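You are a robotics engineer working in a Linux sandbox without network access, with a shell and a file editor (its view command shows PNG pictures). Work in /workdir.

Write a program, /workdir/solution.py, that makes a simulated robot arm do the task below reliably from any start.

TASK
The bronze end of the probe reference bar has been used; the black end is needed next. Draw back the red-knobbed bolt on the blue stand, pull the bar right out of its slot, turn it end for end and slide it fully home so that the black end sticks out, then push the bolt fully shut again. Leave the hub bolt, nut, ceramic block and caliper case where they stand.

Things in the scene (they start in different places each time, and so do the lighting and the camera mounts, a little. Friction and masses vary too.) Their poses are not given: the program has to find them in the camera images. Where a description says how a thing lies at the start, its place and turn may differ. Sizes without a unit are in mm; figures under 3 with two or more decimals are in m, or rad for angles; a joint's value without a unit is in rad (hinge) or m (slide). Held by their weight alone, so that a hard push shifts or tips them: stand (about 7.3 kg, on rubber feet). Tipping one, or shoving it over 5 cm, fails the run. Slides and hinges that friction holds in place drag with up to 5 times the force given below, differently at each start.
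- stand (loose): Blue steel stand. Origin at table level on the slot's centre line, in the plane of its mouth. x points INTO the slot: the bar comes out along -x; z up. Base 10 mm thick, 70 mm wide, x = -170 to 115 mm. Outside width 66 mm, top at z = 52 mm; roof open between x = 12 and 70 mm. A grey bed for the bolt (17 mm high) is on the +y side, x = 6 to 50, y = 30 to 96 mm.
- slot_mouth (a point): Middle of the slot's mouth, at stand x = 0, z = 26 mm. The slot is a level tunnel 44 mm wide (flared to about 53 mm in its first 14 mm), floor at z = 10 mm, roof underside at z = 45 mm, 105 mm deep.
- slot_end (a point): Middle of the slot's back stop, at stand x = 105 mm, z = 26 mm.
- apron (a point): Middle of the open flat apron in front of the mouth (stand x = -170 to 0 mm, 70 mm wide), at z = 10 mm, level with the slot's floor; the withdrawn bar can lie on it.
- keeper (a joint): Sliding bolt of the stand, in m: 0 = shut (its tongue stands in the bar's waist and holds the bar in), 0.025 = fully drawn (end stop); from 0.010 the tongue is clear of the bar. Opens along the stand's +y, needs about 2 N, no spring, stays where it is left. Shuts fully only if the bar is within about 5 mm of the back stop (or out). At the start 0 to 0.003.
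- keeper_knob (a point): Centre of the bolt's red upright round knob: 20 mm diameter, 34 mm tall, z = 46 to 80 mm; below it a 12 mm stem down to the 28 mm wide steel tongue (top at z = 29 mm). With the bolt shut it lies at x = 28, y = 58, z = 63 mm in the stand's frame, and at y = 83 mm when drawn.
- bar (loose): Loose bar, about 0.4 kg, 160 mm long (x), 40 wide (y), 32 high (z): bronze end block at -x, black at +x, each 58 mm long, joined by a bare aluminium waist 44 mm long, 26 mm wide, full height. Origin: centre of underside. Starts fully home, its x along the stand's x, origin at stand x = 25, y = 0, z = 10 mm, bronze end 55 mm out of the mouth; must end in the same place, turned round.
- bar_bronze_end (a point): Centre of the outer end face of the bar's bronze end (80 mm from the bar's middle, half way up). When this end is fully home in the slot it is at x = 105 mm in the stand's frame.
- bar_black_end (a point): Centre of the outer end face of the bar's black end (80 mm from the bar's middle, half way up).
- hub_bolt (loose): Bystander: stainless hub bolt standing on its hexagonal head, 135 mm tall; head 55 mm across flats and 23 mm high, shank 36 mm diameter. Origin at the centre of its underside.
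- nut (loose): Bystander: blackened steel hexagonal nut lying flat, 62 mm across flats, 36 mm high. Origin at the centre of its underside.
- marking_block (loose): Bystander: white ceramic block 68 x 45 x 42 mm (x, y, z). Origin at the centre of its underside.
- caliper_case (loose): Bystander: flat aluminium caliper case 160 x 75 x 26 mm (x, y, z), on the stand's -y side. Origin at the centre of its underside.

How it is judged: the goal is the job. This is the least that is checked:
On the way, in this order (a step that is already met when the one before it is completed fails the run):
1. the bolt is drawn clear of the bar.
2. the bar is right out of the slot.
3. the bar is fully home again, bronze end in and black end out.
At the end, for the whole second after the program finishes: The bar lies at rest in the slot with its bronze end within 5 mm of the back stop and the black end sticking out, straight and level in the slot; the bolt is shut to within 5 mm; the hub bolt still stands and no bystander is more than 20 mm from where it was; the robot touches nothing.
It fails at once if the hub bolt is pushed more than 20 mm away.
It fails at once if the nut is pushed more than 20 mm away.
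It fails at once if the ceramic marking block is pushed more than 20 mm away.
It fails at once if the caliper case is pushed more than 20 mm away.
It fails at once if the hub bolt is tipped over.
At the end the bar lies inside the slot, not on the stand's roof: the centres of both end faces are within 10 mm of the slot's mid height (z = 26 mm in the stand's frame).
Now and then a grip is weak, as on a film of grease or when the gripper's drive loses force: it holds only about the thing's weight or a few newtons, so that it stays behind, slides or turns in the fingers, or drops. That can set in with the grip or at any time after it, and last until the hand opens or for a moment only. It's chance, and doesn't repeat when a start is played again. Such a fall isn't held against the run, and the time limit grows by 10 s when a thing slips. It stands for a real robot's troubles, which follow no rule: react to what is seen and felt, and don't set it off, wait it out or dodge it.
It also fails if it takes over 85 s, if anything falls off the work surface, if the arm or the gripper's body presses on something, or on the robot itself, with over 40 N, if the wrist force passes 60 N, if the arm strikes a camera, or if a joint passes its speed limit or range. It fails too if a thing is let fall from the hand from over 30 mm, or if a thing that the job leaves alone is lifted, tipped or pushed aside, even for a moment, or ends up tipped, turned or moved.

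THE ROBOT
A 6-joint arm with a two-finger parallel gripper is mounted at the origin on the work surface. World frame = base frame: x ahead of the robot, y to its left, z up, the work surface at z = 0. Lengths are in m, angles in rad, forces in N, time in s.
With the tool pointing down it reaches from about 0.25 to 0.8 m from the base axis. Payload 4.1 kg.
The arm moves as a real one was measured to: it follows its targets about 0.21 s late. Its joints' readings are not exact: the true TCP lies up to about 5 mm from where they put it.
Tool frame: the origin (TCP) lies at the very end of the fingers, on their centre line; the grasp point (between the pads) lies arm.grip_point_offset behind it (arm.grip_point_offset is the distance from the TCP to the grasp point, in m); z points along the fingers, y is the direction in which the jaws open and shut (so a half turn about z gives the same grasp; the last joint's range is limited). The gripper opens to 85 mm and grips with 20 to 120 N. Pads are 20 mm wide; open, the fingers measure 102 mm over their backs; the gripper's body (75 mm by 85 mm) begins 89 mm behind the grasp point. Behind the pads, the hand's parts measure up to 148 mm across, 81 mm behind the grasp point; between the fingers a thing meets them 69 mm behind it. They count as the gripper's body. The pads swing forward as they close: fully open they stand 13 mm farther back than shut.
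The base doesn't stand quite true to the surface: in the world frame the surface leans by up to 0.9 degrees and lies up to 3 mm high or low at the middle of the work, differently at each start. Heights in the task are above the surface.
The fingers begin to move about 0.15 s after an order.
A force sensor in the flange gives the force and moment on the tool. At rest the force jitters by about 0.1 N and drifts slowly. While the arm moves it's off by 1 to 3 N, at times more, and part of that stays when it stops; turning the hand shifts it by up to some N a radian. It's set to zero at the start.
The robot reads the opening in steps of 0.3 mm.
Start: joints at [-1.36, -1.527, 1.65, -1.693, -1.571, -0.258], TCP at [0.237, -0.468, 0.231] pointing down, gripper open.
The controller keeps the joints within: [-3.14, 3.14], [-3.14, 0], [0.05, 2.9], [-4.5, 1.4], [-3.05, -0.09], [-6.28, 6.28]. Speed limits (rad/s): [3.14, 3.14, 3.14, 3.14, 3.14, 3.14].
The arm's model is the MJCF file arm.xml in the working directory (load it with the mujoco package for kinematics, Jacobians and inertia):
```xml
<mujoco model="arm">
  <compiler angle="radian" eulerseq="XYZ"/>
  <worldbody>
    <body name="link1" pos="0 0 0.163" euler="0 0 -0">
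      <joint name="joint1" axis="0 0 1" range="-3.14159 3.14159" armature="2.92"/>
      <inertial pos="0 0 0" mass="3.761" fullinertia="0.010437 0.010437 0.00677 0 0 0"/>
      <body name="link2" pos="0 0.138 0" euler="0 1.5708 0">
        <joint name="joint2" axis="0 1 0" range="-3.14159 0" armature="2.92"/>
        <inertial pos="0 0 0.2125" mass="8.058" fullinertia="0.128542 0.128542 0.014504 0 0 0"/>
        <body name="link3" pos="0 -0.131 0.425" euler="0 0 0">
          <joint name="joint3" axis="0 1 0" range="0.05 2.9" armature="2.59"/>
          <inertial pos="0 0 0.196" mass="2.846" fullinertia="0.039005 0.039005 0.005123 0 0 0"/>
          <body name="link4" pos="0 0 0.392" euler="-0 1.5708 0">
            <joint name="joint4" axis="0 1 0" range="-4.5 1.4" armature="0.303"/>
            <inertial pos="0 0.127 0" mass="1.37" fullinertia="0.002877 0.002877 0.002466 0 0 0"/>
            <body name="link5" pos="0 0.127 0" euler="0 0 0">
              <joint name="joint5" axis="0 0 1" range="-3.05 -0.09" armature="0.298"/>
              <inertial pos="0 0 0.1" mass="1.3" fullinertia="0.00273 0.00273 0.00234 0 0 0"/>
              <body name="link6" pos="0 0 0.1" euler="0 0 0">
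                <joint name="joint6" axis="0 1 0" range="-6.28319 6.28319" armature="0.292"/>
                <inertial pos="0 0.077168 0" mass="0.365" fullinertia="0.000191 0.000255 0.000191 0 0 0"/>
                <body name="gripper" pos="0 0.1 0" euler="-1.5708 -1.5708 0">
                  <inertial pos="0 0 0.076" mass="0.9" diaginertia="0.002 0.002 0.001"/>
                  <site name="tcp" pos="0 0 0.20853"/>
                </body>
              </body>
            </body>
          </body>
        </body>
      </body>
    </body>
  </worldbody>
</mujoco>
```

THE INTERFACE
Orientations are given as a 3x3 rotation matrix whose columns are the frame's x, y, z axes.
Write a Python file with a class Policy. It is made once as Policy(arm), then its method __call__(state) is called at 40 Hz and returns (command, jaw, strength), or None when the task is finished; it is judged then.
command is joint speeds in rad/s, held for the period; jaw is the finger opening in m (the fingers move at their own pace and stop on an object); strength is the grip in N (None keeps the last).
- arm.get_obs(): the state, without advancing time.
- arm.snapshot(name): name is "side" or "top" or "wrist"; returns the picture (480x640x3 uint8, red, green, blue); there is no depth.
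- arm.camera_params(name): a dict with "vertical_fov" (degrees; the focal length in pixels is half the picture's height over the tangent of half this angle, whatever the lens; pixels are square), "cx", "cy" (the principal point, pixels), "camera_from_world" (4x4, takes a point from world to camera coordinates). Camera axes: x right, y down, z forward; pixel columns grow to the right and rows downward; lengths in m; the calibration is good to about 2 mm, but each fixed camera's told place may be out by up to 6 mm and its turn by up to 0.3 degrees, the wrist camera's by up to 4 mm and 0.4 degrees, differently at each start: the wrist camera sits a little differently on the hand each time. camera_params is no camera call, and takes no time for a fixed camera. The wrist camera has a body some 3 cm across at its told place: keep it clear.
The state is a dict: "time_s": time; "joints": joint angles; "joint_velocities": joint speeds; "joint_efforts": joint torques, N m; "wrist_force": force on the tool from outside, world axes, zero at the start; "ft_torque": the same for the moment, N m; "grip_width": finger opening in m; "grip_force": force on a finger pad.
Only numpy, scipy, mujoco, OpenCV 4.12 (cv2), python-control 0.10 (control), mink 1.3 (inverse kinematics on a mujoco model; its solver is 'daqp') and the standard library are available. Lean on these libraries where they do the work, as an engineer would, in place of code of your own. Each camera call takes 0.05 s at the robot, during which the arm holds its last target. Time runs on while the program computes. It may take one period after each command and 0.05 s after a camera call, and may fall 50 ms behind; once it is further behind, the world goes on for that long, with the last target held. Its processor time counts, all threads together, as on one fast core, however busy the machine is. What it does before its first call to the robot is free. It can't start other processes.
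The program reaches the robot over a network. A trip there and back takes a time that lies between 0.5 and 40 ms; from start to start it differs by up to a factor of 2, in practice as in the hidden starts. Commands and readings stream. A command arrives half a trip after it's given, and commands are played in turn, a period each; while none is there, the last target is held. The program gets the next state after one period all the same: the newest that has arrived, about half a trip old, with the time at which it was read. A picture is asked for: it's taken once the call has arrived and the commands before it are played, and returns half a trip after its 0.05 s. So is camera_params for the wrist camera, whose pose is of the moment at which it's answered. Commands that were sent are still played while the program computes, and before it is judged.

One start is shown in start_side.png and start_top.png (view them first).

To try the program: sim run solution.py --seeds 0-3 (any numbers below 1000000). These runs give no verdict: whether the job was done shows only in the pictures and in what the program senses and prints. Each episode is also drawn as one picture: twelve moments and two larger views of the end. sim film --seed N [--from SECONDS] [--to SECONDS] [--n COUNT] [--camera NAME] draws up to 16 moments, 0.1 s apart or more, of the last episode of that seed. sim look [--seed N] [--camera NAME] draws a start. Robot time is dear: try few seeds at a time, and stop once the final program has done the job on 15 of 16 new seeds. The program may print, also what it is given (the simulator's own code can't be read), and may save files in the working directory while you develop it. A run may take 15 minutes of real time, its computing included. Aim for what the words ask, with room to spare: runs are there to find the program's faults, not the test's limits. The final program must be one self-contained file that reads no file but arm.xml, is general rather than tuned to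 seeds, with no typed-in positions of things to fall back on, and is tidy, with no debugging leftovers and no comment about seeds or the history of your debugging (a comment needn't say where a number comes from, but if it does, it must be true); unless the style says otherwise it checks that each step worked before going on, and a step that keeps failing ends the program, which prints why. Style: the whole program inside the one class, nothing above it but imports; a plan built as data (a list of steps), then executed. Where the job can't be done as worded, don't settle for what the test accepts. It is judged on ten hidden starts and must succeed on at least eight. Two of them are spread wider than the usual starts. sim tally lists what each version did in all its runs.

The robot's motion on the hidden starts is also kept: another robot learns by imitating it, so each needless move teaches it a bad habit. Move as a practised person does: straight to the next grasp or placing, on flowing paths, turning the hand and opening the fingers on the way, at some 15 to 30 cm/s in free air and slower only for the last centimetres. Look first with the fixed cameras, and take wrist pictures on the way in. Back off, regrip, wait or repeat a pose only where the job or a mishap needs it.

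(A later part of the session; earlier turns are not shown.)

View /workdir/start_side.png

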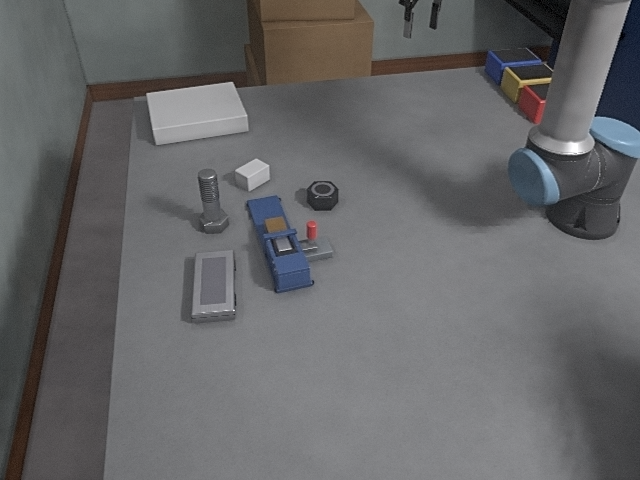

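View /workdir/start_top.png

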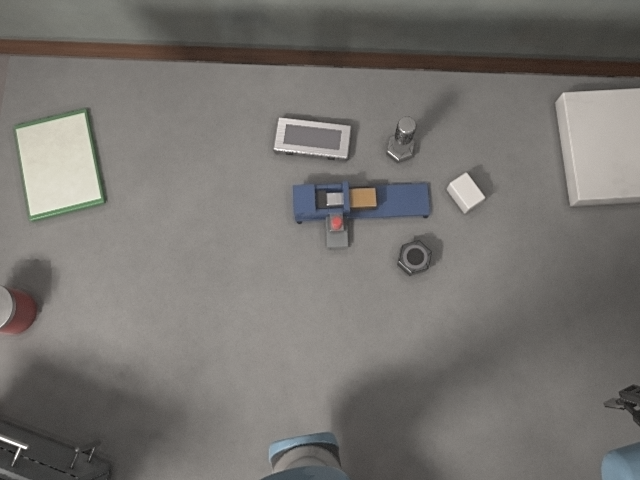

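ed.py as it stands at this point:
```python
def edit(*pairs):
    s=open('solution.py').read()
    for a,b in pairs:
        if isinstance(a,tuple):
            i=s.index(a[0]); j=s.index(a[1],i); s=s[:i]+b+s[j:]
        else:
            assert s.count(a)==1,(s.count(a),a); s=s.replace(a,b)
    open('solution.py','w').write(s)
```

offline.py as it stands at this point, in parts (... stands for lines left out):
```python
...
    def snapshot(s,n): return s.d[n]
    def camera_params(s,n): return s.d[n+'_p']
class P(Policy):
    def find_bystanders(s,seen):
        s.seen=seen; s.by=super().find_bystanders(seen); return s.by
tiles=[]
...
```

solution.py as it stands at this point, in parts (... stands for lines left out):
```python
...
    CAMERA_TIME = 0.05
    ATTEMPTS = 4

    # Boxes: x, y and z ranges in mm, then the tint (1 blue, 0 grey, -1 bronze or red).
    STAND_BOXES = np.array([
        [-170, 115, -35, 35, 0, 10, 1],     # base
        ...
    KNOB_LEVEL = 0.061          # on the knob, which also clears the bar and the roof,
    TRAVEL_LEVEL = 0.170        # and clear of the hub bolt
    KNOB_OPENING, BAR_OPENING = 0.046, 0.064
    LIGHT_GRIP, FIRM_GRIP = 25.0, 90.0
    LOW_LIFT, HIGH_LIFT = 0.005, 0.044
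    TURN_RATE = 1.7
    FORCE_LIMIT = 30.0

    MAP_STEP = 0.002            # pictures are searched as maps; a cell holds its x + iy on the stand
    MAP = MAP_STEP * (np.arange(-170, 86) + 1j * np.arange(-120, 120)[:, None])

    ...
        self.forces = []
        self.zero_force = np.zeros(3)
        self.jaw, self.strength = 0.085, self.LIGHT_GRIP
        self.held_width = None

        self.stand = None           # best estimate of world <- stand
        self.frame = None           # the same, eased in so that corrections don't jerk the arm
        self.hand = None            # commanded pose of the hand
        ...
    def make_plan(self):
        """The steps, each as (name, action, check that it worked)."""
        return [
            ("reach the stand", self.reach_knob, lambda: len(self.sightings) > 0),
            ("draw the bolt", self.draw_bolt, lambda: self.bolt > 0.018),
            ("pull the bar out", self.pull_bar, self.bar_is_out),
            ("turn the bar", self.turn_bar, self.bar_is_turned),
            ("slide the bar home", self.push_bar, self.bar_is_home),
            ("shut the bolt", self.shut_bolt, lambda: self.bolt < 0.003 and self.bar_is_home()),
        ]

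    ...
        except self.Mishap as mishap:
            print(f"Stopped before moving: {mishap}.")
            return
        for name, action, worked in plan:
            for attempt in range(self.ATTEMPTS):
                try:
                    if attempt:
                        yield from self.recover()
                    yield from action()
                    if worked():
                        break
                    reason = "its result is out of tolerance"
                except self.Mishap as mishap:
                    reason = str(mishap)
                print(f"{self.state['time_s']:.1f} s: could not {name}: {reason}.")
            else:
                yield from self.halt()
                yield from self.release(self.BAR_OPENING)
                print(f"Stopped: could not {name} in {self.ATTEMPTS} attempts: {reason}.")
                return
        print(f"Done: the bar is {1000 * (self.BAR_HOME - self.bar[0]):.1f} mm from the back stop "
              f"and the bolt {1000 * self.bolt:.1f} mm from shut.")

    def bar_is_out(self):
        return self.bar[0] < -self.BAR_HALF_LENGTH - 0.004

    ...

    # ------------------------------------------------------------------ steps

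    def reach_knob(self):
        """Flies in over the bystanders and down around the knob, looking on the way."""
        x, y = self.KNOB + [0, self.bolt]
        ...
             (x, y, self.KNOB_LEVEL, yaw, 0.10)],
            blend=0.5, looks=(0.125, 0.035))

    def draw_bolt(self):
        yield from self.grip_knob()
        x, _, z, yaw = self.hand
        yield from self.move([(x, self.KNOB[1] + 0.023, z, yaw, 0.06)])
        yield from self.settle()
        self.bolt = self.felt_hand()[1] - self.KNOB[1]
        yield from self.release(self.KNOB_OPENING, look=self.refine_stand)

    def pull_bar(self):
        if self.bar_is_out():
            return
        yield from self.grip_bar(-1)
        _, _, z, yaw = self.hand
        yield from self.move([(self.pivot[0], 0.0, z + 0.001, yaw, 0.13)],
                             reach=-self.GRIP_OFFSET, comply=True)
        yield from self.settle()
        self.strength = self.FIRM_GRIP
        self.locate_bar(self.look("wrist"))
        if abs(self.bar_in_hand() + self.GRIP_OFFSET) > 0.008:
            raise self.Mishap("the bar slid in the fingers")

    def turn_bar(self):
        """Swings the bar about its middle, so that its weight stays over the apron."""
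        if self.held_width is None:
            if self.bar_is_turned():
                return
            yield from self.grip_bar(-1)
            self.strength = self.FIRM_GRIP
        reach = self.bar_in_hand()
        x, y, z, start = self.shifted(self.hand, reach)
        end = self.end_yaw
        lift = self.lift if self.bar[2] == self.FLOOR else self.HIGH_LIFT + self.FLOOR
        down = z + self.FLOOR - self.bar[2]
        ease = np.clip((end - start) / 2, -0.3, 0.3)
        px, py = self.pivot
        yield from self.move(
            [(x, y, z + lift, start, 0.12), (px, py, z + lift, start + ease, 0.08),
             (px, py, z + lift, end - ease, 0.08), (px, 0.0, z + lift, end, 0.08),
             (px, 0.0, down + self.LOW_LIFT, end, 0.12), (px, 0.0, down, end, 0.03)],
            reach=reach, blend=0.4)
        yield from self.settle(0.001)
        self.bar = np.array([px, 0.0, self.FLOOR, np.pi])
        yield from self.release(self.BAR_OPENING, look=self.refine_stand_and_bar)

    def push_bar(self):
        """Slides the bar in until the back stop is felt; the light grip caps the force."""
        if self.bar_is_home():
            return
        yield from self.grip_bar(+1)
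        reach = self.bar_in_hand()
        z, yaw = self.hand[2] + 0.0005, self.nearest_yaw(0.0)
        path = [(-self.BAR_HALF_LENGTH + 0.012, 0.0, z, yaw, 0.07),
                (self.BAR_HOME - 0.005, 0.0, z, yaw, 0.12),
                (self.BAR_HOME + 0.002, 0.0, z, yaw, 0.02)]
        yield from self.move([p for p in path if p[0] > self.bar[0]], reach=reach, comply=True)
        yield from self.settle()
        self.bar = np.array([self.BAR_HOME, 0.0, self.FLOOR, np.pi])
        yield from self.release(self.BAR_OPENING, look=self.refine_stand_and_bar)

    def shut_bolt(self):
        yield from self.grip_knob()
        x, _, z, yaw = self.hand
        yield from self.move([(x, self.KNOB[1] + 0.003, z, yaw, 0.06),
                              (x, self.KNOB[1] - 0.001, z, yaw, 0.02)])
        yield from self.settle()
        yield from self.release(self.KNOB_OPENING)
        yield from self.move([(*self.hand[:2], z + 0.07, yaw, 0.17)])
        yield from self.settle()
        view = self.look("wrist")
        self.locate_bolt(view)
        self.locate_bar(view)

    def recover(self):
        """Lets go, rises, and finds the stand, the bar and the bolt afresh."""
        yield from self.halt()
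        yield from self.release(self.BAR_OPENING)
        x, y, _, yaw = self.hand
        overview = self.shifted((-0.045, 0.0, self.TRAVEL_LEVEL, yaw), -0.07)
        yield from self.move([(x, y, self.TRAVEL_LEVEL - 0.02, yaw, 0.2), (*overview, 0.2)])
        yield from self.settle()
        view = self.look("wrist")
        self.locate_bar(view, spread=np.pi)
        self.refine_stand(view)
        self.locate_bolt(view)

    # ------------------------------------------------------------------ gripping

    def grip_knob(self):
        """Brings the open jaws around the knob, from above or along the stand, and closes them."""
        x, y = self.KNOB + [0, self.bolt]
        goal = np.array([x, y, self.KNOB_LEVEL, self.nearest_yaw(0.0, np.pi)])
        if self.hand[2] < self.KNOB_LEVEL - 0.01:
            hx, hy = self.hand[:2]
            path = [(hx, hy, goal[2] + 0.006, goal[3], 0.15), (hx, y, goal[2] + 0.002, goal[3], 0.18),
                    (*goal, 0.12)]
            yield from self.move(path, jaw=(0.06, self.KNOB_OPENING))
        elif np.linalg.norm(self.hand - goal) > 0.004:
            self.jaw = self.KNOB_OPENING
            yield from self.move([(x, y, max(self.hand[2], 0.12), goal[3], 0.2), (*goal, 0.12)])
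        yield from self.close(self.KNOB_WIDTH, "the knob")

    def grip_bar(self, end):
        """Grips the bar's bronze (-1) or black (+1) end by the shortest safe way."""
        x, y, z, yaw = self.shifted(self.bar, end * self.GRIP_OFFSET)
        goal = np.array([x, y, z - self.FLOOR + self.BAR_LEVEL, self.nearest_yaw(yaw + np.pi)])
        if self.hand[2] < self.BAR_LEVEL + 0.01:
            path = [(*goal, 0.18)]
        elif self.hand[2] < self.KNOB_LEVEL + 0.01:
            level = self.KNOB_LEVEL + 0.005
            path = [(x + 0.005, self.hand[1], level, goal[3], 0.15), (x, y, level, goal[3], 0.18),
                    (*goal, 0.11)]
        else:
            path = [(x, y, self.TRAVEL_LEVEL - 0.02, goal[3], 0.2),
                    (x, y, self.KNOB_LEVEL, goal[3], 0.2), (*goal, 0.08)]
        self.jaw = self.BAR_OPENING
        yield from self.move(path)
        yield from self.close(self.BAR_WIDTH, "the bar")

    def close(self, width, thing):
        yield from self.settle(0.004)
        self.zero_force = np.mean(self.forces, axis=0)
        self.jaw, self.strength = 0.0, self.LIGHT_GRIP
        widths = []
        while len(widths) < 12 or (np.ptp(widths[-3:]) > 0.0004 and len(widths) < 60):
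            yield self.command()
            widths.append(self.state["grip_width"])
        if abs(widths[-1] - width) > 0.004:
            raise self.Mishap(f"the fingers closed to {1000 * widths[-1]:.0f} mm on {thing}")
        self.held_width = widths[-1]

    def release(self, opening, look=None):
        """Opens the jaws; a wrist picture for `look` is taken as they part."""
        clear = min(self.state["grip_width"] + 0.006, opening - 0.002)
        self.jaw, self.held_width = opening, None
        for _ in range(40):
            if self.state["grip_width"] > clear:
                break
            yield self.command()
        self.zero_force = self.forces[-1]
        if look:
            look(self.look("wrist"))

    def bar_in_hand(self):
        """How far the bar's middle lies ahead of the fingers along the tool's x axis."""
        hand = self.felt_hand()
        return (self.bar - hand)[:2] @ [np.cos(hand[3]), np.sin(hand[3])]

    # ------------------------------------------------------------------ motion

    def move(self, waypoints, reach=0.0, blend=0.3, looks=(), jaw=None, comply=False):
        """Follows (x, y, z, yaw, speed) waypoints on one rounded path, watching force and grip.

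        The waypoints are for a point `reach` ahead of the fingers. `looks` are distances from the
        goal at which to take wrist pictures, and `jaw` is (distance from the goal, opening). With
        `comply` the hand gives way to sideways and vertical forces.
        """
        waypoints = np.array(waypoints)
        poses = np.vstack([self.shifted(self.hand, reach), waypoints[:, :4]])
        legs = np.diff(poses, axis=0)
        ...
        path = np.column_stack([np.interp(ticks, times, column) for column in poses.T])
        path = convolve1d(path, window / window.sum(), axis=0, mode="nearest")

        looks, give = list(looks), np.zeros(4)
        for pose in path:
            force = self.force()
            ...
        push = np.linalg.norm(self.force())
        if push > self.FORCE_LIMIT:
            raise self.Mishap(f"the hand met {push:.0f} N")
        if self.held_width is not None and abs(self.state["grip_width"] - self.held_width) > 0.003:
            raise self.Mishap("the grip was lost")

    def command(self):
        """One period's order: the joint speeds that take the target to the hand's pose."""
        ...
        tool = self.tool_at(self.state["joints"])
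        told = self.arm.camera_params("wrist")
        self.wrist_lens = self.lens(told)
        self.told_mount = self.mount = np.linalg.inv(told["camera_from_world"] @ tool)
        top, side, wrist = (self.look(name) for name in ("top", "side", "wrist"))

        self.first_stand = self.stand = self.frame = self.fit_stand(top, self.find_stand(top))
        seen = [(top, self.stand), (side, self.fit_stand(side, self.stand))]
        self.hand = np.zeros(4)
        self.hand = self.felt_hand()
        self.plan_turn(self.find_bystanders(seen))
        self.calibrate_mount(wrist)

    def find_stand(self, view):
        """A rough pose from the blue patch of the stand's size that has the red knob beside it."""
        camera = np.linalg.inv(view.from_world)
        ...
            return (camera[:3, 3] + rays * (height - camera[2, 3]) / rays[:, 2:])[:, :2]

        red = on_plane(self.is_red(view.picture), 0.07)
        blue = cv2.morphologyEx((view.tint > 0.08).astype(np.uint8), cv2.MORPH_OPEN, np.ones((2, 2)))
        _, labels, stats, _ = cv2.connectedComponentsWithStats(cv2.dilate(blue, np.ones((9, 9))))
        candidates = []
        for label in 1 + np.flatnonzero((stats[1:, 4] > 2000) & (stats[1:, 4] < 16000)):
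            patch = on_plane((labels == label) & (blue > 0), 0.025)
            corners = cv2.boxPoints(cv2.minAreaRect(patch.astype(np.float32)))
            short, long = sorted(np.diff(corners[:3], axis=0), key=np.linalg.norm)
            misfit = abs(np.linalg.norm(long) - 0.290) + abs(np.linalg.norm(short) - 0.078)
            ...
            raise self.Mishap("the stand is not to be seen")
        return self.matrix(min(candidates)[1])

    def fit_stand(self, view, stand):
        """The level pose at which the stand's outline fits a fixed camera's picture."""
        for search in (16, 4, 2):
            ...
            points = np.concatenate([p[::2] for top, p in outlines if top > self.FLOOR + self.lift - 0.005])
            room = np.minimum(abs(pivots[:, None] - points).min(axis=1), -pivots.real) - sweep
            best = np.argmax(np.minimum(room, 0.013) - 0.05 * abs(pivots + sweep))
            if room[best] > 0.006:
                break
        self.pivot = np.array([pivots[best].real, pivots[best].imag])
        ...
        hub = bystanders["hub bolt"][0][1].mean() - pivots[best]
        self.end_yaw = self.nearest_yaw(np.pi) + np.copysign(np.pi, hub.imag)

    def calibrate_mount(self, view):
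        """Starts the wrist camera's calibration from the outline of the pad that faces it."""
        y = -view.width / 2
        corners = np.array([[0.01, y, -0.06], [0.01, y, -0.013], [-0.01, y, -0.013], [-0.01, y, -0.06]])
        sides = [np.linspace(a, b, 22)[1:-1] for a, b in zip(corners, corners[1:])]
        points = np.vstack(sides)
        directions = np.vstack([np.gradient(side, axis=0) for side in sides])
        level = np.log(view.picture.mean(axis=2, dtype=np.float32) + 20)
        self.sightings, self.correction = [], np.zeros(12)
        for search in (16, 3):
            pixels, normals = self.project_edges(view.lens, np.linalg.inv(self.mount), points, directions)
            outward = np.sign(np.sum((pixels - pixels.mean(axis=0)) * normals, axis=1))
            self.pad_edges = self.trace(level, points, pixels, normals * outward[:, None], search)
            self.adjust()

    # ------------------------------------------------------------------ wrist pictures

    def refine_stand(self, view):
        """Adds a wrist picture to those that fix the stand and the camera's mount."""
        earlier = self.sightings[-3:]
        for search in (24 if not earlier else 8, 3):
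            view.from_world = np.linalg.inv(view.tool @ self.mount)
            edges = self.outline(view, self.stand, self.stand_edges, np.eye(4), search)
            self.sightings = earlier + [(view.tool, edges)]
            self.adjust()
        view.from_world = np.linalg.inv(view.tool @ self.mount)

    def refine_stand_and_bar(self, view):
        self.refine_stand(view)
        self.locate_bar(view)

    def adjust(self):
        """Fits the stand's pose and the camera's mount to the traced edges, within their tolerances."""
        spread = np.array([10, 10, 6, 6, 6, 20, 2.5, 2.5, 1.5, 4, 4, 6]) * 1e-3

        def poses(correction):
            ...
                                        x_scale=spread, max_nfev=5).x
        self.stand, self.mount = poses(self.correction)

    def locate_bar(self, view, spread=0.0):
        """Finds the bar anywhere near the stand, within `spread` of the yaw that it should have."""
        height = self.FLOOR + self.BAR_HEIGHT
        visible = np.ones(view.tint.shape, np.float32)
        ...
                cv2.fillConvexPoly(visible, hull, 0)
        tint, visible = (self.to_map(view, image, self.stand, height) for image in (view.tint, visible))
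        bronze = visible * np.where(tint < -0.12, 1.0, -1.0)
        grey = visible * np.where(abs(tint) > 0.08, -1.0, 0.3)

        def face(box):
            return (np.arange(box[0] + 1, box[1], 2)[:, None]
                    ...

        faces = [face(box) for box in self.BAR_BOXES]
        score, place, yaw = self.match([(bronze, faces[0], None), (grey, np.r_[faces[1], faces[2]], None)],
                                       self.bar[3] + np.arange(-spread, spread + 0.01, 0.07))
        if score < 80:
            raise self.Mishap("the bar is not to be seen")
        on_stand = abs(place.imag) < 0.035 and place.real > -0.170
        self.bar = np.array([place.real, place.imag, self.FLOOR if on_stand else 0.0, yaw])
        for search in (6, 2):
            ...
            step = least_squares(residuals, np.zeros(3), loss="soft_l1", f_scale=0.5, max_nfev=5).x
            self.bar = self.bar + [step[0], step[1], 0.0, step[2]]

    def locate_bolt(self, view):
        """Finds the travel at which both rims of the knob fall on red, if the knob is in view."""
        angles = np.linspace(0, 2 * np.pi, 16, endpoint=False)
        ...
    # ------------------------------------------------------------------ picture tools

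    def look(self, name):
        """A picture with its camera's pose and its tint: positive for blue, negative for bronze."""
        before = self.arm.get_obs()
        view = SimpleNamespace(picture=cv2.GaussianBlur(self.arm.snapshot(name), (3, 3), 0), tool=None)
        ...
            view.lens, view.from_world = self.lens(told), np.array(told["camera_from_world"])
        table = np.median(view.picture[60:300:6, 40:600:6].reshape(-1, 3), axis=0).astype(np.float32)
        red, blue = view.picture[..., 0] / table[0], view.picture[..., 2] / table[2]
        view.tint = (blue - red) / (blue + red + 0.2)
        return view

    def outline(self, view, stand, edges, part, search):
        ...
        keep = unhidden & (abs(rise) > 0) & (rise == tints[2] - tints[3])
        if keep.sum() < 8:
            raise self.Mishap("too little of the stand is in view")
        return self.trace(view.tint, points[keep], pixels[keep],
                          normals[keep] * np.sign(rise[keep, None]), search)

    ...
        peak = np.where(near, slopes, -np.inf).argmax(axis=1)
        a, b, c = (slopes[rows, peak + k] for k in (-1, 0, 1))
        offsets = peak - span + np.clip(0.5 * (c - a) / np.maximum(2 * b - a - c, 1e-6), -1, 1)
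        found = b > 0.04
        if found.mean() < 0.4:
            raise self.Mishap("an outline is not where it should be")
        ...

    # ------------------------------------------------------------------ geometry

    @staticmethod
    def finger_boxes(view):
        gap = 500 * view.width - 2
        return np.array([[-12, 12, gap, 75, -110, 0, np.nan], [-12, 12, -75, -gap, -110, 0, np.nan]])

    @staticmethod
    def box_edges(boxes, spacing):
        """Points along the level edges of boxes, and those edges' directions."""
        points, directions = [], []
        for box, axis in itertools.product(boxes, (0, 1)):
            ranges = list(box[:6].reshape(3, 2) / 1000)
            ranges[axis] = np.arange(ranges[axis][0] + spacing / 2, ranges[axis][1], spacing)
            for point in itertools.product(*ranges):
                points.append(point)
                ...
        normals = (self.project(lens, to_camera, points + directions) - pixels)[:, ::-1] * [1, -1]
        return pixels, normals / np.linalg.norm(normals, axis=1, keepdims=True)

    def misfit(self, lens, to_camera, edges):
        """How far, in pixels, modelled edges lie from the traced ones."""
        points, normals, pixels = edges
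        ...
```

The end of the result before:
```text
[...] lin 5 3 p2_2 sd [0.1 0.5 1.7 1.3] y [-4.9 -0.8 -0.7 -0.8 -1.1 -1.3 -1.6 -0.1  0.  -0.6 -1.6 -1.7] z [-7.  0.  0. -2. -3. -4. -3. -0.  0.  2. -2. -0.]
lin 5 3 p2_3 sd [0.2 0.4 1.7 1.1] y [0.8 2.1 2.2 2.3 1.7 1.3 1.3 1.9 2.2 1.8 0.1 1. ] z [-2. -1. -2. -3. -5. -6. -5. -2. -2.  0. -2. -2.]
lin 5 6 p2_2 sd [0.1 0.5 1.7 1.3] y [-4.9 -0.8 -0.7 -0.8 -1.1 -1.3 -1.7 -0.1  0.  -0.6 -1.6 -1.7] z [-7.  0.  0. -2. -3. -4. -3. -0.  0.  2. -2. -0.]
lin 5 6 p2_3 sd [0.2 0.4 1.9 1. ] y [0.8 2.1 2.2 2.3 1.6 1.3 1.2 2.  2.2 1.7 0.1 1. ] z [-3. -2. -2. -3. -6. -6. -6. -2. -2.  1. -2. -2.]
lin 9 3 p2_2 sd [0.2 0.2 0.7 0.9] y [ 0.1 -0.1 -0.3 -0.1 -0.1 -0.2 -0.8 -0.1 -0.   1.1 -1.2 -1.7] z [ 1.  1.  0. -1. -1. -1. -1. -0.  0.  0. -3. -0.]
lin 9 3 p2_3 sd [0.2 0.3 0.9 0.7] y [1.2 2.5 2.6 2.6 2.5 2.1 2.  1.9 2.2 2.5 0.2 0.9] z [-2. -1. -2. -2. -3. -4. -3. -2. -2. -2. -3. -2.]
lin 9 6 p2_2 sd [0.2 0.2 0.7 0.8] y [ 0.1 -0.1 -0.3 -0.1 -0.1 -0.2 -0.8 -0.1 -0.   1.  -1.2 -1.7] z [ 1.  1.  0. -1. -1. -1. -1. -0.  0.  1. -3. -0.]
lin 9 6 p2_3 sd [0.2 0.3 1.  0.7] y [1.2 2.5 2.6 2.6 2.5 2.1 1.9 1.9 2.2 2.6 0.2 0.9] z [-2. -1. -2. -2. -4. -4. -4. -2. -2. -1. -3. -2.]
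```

```bash
cd /workdir; python - <<'E'
from ed import edit
edit(
(("    # Boxes: x, y","    FLOOR ="),'''    # Boxes: x, y and z ranges in mm, then the tint (1 blue, 0 grey, -1 bronze, nan unknown).
    # Side faces are shaded and show little colour, so the traced parts are their top faces only.
    STAND_BOXES = np.array([
        [-170, 115, -35, 35, 9.5, 10, 1],   # base
        [0, 12, -33, 33, 51.5, 52, 1],      # bridge over the mouth
        [70, 115, -30, 30, 51.5, 52, 1],    # rear roof
        [0, 115, 22, 30, 10, 45, 1],        # walls
        [0, 115, -30, -22, 10, 45, 1],
        [105, 115, -30, 30, 10, 45, 1],     # back stop
        [6, 50, 30, 96, 0, 29, 0],          # bed and tongue of the bolt
        [18, 38, 48, 93, 29, 80, np.nan],   # wherever the knob may be
    ])
    BAR_BOXES = np.array([
        [-80, -22, -20, 20, 31.5, 32, -1],
        [-22, 22, -13, 13, 31.5, 32, 0],
        [22, 80, -20, 20, 31.5, 32, 0],
    ])
'''),
("LIGHT_GRIP, FIRM_GRIP = 25.0, 90.0","LIGHT_GRIP, FIRM_GRIP = 25.0, 70.0\n    FINGER_FLEX = 5.7e-5        # the opening reads this much less per newton of grip"),
("        self.held_width = None\n\n","        self.held_width = None      # width of what the fingers hold\n        self.reach = 0.0            # the held bar's middle, along the tool's x axis\n\n"),
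('''            ("reach the stand", self.reach_knob, lambda: len(self.sightings) > 0),\n''',''),
("lambda: self.bolt < 0.003 and self.bar_is_home()","lambda: self.bolt < 0.003"),
(("        for name, action, worked in plan:","    def bar_is_out"),'''        for name, action, worked in plan:
            lost = False
            for _ in range(self.ATTEMPTS):
                try:
                    if lost:
                        yield from self.recover()
                    yield from action()
                    if worked():
                        break
                    lost, reason = False, "it fell short"
                except self.Mishap as mishap:
                    lost, reason = True, str(mishap)
                    yield from self.let_go()
                print(f"{self.state['time_s']:.1f} s: could not {name}: {reason}.")
            else:
                print(f"Stopped: could not {name} in {self.ATTEMPTS} attempts: {reason}.")
                return
        print(f"Done: the bar is seen {1000 * (self.BAR_HOME - self.bar[0]):.1f} mm from the back "
              f"stop and the bolt {1000 * self.bolt:.1f} mm from shut.")

'''),
(("    def reach_knob(","    # ------------------------------------------------------------------ motion"),'''    def draw_bolt(self):
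        yield from self.grip_knob()
        x, _, z, yaw = self.hand
        yield from self.move([(x, self.KNOB[1] + 0.023, z, yaw, 0.07)])
        self.bolt = self.felt_hand()[1] - self.KNOB[1]
        yield from self.release(self.KNOB_OPENING)
        self.locate_stand(self.look("wrist"))

    def pull_bar(self):
        if self.bar_is_out():
            return
        yield from self.grip_bar(-1)
        _, _, z, yaw = self.hand
        yield from self.move([(self.pivot[0], 0.0, z + 0.001, self.nearest_yaw(np.pi), 0.14)],
                             reach=self.reach, comply=True)
        self.strength = self.FIRM_GRIP
        view = self.look("wrist")
        self.locate_bar(view)
        self.reach = (np.linalg.solve(view.tool, self.stand) @ [*self.bar[:3], 1])[0]
        if abs(self.reach + self.GRIP_OFFSET) > 0.008 or not self.bar_is_out():
            yield from self.release(self.BAR_OPENING)

    def turn_bar(self):
        """Swings the bar about its middle, so that its weight stays over the apron."""
        if self.held_width is None:
            if self.bar_is_turned():
                return
            yield from self.grip_bar(-1)
            self.strength = self.FIRM_GRIP
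        x, y, z, start = self.shifted(self.hand, self.reach)
        (px, py), end = self.pivot, self.end_yaw
        down = z + self.FLOOR - self.bar[2]
        up = down + (self.lift if self.bar[2] == self.FLOOR else self.HIGH_LIFT)
        ease = np.clip((end - start) / 2, -0.3, 0.3)
        yield from self.move(
            [(x, y, up, start, 0.12), (px, py, up, start + ease, 0.08), (px, py, up, end - ease, 0.08),
             (px, 0.0, up, end, 0.08), (px, 0.0, down + self.LOW_LIFT, end, 0.12), (px, 0.0, down, end, 0.04)],
            reach=self.reach, blend=0.4)
        yield from self.release_bar()

    def push_bar(self):
        """Slides the bar in and leans it on the back stop; the light grip caps the force."""
        if self.bar_is_home():
            return
        yield from self.grip_bar(+1)
        z, yaw = self.hand[2] + 0.001, self.nearest_yaw(0.0)
        path = [(-self.BAR_HALF_LENGTH - 0.002, 0.0, z, yaw, 0.08),
                (-self.BAR_HALF_LENGTH + 0.014, 0.0, z, yaw, 0.08),
                (self.BAR_HOME - 0.004, 0.0, z, yaw, 0.14),
                (self.BAR_HOME + 0.0015, 0.0, z, yaw, 0.025)]
        yield from self.move([p for p in path if p[0] > self.bar[0]], reach=self.reach, comply=True)
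        yield from self.release_bar()

    def shut_bolt(self):
        yield from self.grip_knob()
        x, _, z, yaw = self.hand
        yield from self.move([(x, self.KNOB[1] + 0.003, z, yaw, 0.07),
                              (x, self.KNOB[1] - 0.0015, z, yaw, 0.025)])
        self.bolt = self.felt_hand()[1] - self.KNOB[1]
        yield from self.release(self.KNOB_OPENING)
        yield from self.move([(*self.hand[:2], z + 0.07, yaw, 0.17)])
        self.locate_bolt(self.look("wrist"))

    def let_go(self):
        """After a mishap: stops, lowers the bar if it was being carried, and opens the hand."""
        carried = self.strength == self.FIRM_GRIP
        self.held_width = None
        yield from self.halt()
        if carried and self.hand[2] > self.BAR_LEVEL + 0.010:
            try:
                yield from self.move([(*self.hand[:2], self.BAR_LEVEL + 0.003, self.hand[3], 0.05)])
            except self.Mishap:
                yield from self.halt()
        yield from self.release(self.BAR_OPENING if self.jaw == 0 else self.jaw)

    def recover(self):
        """Rises, and finds the stand, the bar and the bolt afresh."""
        x, y, _, yaw = self.hand
        overview = self.shifted((-0.055, 0.0, self.TRAVEL_LEVEL, yaw), -0.06)
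        yield from self.move([(x, y, self.TRAVEL_LEVEL - 0.01, yaw, 0.22), (*overview, 0.22)])
        view = self.look("wrist")
        self.locate_stand(view)
        self.locate_bar(view, spread=np.pi / 2)
        self.locate_bolt(view)

    # ------------------------------------------------------------------ gripping

    def grip_knob(self):
        """Brings the open jaws around the knob, along the stand or from above, and closes them."""
        x, y = self.KNOB + [0, self.bolt]
        z, yaw = self.KNOB_LEVEL, self.nearest_yaw(0.0, np.pi)
        if self.hand[2] < z - 0.01:
            hx, hy = self.hand[:2]
            yield from self.move([(hx, hy, z + 0.006, yaw, 0.16), (hx, y, z + 0.002, yaw, 0.18),
                                  (x, y, z, yaw, 0.13)], jaw=(0.07, self.KNOB_OPENING))
        else:
            self.jaw = self.KNOB_OPENING
            path = [(x, y, 0.120, yaw, 0.18), (x, y, z, yaw, 0.11)]
            if self.hand[2] > self.TRAVEL_LEVEL - 0.01:
                yield from self.move([(x - 0.02, y, self.TRAVEL_LEVEL, yaw, 0.29), *path],
                                     blend=0.5, look=0.085)
            else:
                yield from self.move(path)
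        yield from self.close(self.KNOB_WIDTH, "the knob")

    def grip_bar(self, end):
        """Grips the bar's bronze (-1) or black (+1) end: along the bar, from the knob or from above."""
        self.reach = end * self.GRIP_OFFSET
        x, y, z, yaw = self.shifted(self.bar, self.reach)
        z, yaw = z - self.FLOOR + self.BAR_LEVEL, self.nearest_yaw(yaw + np.pi)
        if self.hand[2] < self.BAR_LEVEL + 0.01:
            path = [(x, y, z, yaw, 0.18)]
        elif self.hand[2] < self.KNOB_LEVEL + 0.01:
            level = self.KNOB_LEVEL + 0.005
            path = [(x + 0.005, self.hand[1], level, yaw, 0.15), (x, y, level, yaw, 0.18),
                    (x, y, z, yaw, 0.12)]
        else:
            path = [(x, y, self.TRAVEL_LEVEL - 0.01, yaw, 0.22), (x, y, self.KNOB_LEVEL, yaw, 0.2),
                    (x, y, z, yaw, 0.08)]
        self.jaw = self.BAR_OPENING
        yield from self.move(path, within=0.005)
        yield from self.close(self.BAR_WIDTH, "the bar")

    def close(self, width, thing):
        self.zero_force = np.mean(self.forces, axis=0)
        self.jaw, self.strength = 0.0, self.LIGHT_GRIP
        widths = []
        while len(widths) < 12 or (np.ptp(widths[-3:]) > 0.0004 and len(widths) < 60):
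            yield self.command()
            widths.append(self.grip_width())
        if abs(widths[-1] - width) > 0.004:
            raise self.Mishap(f"the fingers closed to {1000 * widths[-1]:.0f} mm on {thing}")
        self.held_width = widths[-1]

    def release(self, opening):
        """Opens the jaws and waits until they have parted."""
        clear = min(self.grip_width() + 0.005, opening - 0.002)
        self.jaw, self.held_width = opening, None
        for _ in range(40):
            if self.state["grip_width"] > clear:
                break
            yield self.command()
        self.strength, self.zero_force = self.LIGHT_GRIP, self.forces[-1]

    def release_bar(self):
        """Lets the bar go and sees where it lies."""
        x, y, _, yaw = self.shifted(self.hand, self.reach)
        self.bar = np.array([x, y, self.FLOOR, yaw + np.pi])
        yield from self.release(self.BAR_OPENING)
        view = self.look("wrist")
        self.locate_stand(view)
        self.locate_bar(view)

    def grip_width(self):
        return self.state["grip_width"] + self.FINGER_FLEX * self.state["grip_force"]

'''),
(("    def move(self","        waypoints = np.array(waypoints)"),'''    def move(self, waypoints, reach=0.0, blend=0.3, within=0.002, look=0.0, jaw=None, comply=False):
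        """Follows (x, y, z, yaw, speed) waypoints on one rounded path, watching force and grip.

        The waypoints are for a point `reach` ahead of the fingers, and the move ends when the arm,
        which follows late, is `within` reach of the last. `look` is a distance from the goal at
        which to take a wrist picture, and `jaw` is (such a distance, a new opening). With `comply`
        the hand gives way to sideways and vertical forces.
        """
'''),
(("        looks, give = list(looks)","    def halt("),'''        give = np.zeros(4)
        for tick, pose in enumerate([*path, *[poses[-1]] * 16]):
            if tick >= len(path) and np.linalg.norm((self.felt_hand() - self.hand) * [1, 1, 1, 0.1]) < within:
                break
            if comply:
                force = self.force()
                give[1:3] += self.YIELD_RATE * self.PERIOD * (force - np.clip(force, -4, 4))[1:3]
            self.hand = self.shifted(pose + give, -reach)
            yield self.command()
            self.watch()
            remaining = np.linalg.norm((poses[-1] - pose)[:3])
            if jaw and remaining < jaw[0]:
                self.jaw = jaw[1]
            if remaining < look:
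                look = 0.0
                self.locate_stand(self.look("wrist"))

'''),
("    FORCE_LIMIT = 30.0\n","    FORCE_LIMIT = 30.0\n    YIELD_RATE = 0.0003         # m/s per newton\n"),
('''        if self.held_width is not None and abs(self.state["grip_width"] - self.held_width) > 0.003:
            raise self.Mishap("the grip was lost")
''','''        if self.held_width is not None and abs(self.grip_width() - self.held_width) > 0.003:
            raise self.Mishap("the grip was lost")
'''),
(("        self.told_mount = self.mount =","    def find_stand("),'''        self.mount = np.linalg.inv(told["camera_from_world"] @ tool)
        top, side, wrist = (self.look(name) for name in ("top", "side", "wrist"))

        self.stand = self.frame = self.fit_stand(top, self.find_stand(top), 1e-6)
        seen = [(top, self.stand), (side, self.fit_stand(side, self.stand, 1e-6))]
        self.hand = np.zeros(4)
        self.hand = self.felt_hand()
        self.plan_turn(self.find_bystanders(seen))
        self.calibrate_mount(wrist)

'''),
('''        blue = cv2.morphologyEx((view.tint > 0.08).astype(np.uint8), cv2.MORPH_OPEN, np.ones((2, 2)))
        _, labels, stats, _ = cv2.connectedComponentsWithStats(cv2.dilate(blue, np.ones((9, 9))))
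''','''        blue, bronze = view.tint > 0.07, view.tint < -0.12
        coloured = cv2.dilate((blue | bronze).astype(np.uint8), np.ones((9, 9)))
        _, labels, stats, _ = cv2.connectedComponentsWithStats(coloured)
'''),
('''            patch = on_plane((labels == label) & (blue > 0), 0.025)
''','''            patch = on_plane((labels == label) & blue, 0.025)
            if len(patch) < 800:
                continue
'''),
(("    def fit_stand(","    def find_bystanders("),''),
("if room[best] > 0.006:","if room[best] > 0.004:"),
(("    def calibrate_mount(","    def locate_bar("),'''    def calibrate_mount(self, view):
        """Corrects the wrist camera's place on the hand from the outline of the pad that faces it."""
        y = -view.width / 2
        corners = np.array([[0.01, y, -0.06], [0.01, y, -0.013], [-0.01, y, -0.013], [-0.01, y, -0.06]])
        sides = [np.linspace(a, b, 22)[1:-1] for a, b in zip(corners, corners[1:])]
        points = np.vstack(sides)
        directions = np.vstack([np.gradient(side, axis=0) for side in sides])
        brightness = view.picture.mean(axis=2, dtype=np.float32)
        brightness /= np.median(brightness[:self.HAND_ROW])
        told = self.mount
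        for search in (16, 3):
            pixels, normals = self.project_edges(view.lens, np.linalg.inv(self.mount), points, directions)
            outward = np.sign(np.sum((pixels - pixels.mean(axis=0)) * normals, axis=1))
            edges = self.trace(brightness, points, pixels, normals * outward[:, None], search)
            error = self.fit(view.lens, edges, lambda e: np.linalg.inv(told @ self.transform(e)),
                             [0.002, 0.002, 0.001, 0.002, 0.002, 0.002])
            self.mount = told @ self.transform(error)

    # ------------------------------------------------------------------ finding things

    def fit_stand(self, view, stand, height_spread):
        """The level pose near `stand` at which the stand's outline fits the picture."""
        guess = stand
        for search in (22, 4, 2):
            edges = self.outline(view, stand, self.stand_edges, np.eye(4), search)
            error = self.fit(view.lens, edges, lambda e: view.from_world @ guess @ self.matrix(e),
                             [0.02, 0.02, height_spread, 0.02])
            stand = guess @ self.matrix(error)
        return stand

    def locate_stand(self, view):
        self.stand = self.fit_stand(view, self.stand, 0.003)

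'''),
('"""Finds the bar anywhere near the stand, within `spread` of the yaw that it should have."""','"""Finds the bar anywhere near the stand, within `spread` of lying in line with the hand."""'),
("        grey = visible * np.where(abs(tint) > 0.08, -1.0, 0.3)\n","        grey = visible * np.where(abs(tint) > 0.08, -1.0, 0.3 * self.over_base(self.MAP))\n"),
("self.bar[3] + np.arange(-spread","self.hand[3] + np.pi + np.arange(-spread"),
(("        on_stand = abs(place.imag)","    def locate_bolt("),'''        guess = np.array([place.real, place.imag, self.FLOOR * self.over_base(place), yaw])
        self.bar, level = guess, np.array([1, 1, 0, 1])
        for search in (6, 2):
            edges = self.outline(view, self.stand, self.bar_edges, self.matrix(self.bar), search)
            self.bar = guess + level * self.fit(
                view.lens, edges, lambda e: view.from_world @ self.stand @ self.matrix(guess + level * e),
                [0.003, 0.003, 0.003, 0.005 + 0.02 * spread])

'''),
("        view.tint = (blue - red) / (blue + red + 0.2)\n","        view.chroma = (blue - red) / 2\n        view.tint = (blue - red) / (blue + red + 0.2)\n"),
('''"""A picture with its camera's pose and its tint: positive for blue, negative for bronze."""''','''"""A picture with its camera's pose, its chroma and its tint (the chroma per brightness).

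        Both are positive for blue and negative for bronze.
        """'''),
("self.trace(view.tint, points[keep]","self.trace(view.chroma, points[keep]"),
("found = b > 0.04","found = b > 0.015"),
(("    def misfit(","    @staticmethod\n    def transform"),'''    def fit(self, lens, edges, to_camera, spread):
        """The pose error, expected within about `spread`, that lays the edges on their traces."""
        points, normals, pixels = edges

        def residuals(scaled):
            misses = self.project(lens, to_camera(scaled * spread), points) - pixels
            return np.r_[np.sum(misses * normals, axis=1), scaled]

        return spread * least_squares(residuals, np.zeros(len(spread)), loss="soft_l1", f_scale=0.6,
                                      max_nfev=10).x

    @staticmethod
    def over_base(place):
        return (abs(place.imag) < 0.035) & (place.real > -0.170) & (place.real < 0.115)

'''),
('"""Points along the level edges of boxes, and those edges\' directions."""','"""Points along the edges of the boxes\' top faces, and those edges\' directions."""'),
("            ranges = list(box[:6].reshape(3, 2) / 1000)\n","            ranges = [box[0:2] / 1000, box[2:4] / 1000, box[5:6] / 1000]\n"),
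)
E
for s in $(seq 100 149); do sim look --seed $s --camera wrist; done | awk '{print $2}' > wl.txt
cat > padcal.py <<'E'
import pickle,cv2,numpy as np
from solution import Policy
np.set_printoptions(precision=2,suppress=True)
d=pickle.load(open('data/probe0.pkl','rb'));R=[]
class A:
    t=0
    def get_obs(s): s.t+=.06; return {**d['st'],'time_s':s.t}
    def snapshot(s,n): return im
p=Policy(A());p.wrist_lens=p.lens(d['wrist_p']);told=np.linalg.inv(d['wrist_p']['camera_from_world']@p.tool_at(d['st']['joints']))
for f in open('wl.txt').read().split():
    im=cv2.imread(f)[...,::-1].copy();p.mount=told;p.calibrate_mount(p.look('wrist'))
    D=p.mount@np.linalg.inv(told);R.append(np.r_[D[:3,3],cv2.Rodrigues(D[:3,:3])[0].ravel()]*1e3)
R=np.array(R);print(R.mean(0),R.std(0),R.min(0),R.max(0))
E
python padcal.py
sed -i "s/,'mount',p.correction.*$/)/" offline.py; python offline.py data/probe*.pkl
```

View /workdir/m0.png

View /workdir/m1.png

```text
[-0.65 -0.34  0.04 -0.5  -0.62  0.06] [1.9  1.75 1.18 0.38 0.37 0.34] [-4.19 -4.34 -3.09 -1.75 -1.66 -0.67] [ 3.64  4.75  3.34  0.39 -0.07  0.81]
data/probe0.pkl 0.29 side-top [-3.   7.8] 3 pivot [-96.   0.] 0.005 13.5 0.0
data/probe1.pkl 0.31 side-top [-8.6 -0.9] 4 pivot [-92.  -6.] 0.005 8.9 0.0
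data/probe10.pkl 0.3 side-top [ 3.5 -0.5] -3 pivot [-90.   2.] 0.005 7.5 0.0
data/probe11.pkl 0.31 side-top [ 0.4 -2.4] 1 pivot [-96.   0.] 0.005 13.5 0.0
data/probe2.pkl 0.28 side-top [1.  3.6] 2 pivot [-96.   6.] 0.005 13.0 -6.3
data/probe3.pkl 0.28 side-top [ 4.7 -2.6] -1 pivot [-96.   0.] 0.005 13.5 -6.3
data/probe4.pkl 0.28 side-top [-1.9  4.2] 5 pivot [-96.   0.] 0.005 13.5 0.0
data/probe5.pkl 0.28 side-top [ 2.4 -0.1] -3 pivot [-95.  -5.] 0.005 12.3 0.0
data/probe6.pkl 0.29 side-top [ 1.9 -0.1] -1 pivot [-93.  -2.] 0.005 9.9 -6.3
data/probe7.pkl 0.29 side-top [ 8.6 -0.1] 3 pivot [-96.   0.] 0.005 13.5 -6.3
data/probe8.pkl 0.29 side-top [ 5.7 -0.7] 10 pivot [-96.   0.] 0.005 13.5 0.0
data/probe9.pkl 0.3 side-top [-7.7 -2. ] 9 pivot [-96.   8.] 0.005 13.2 0.0
```

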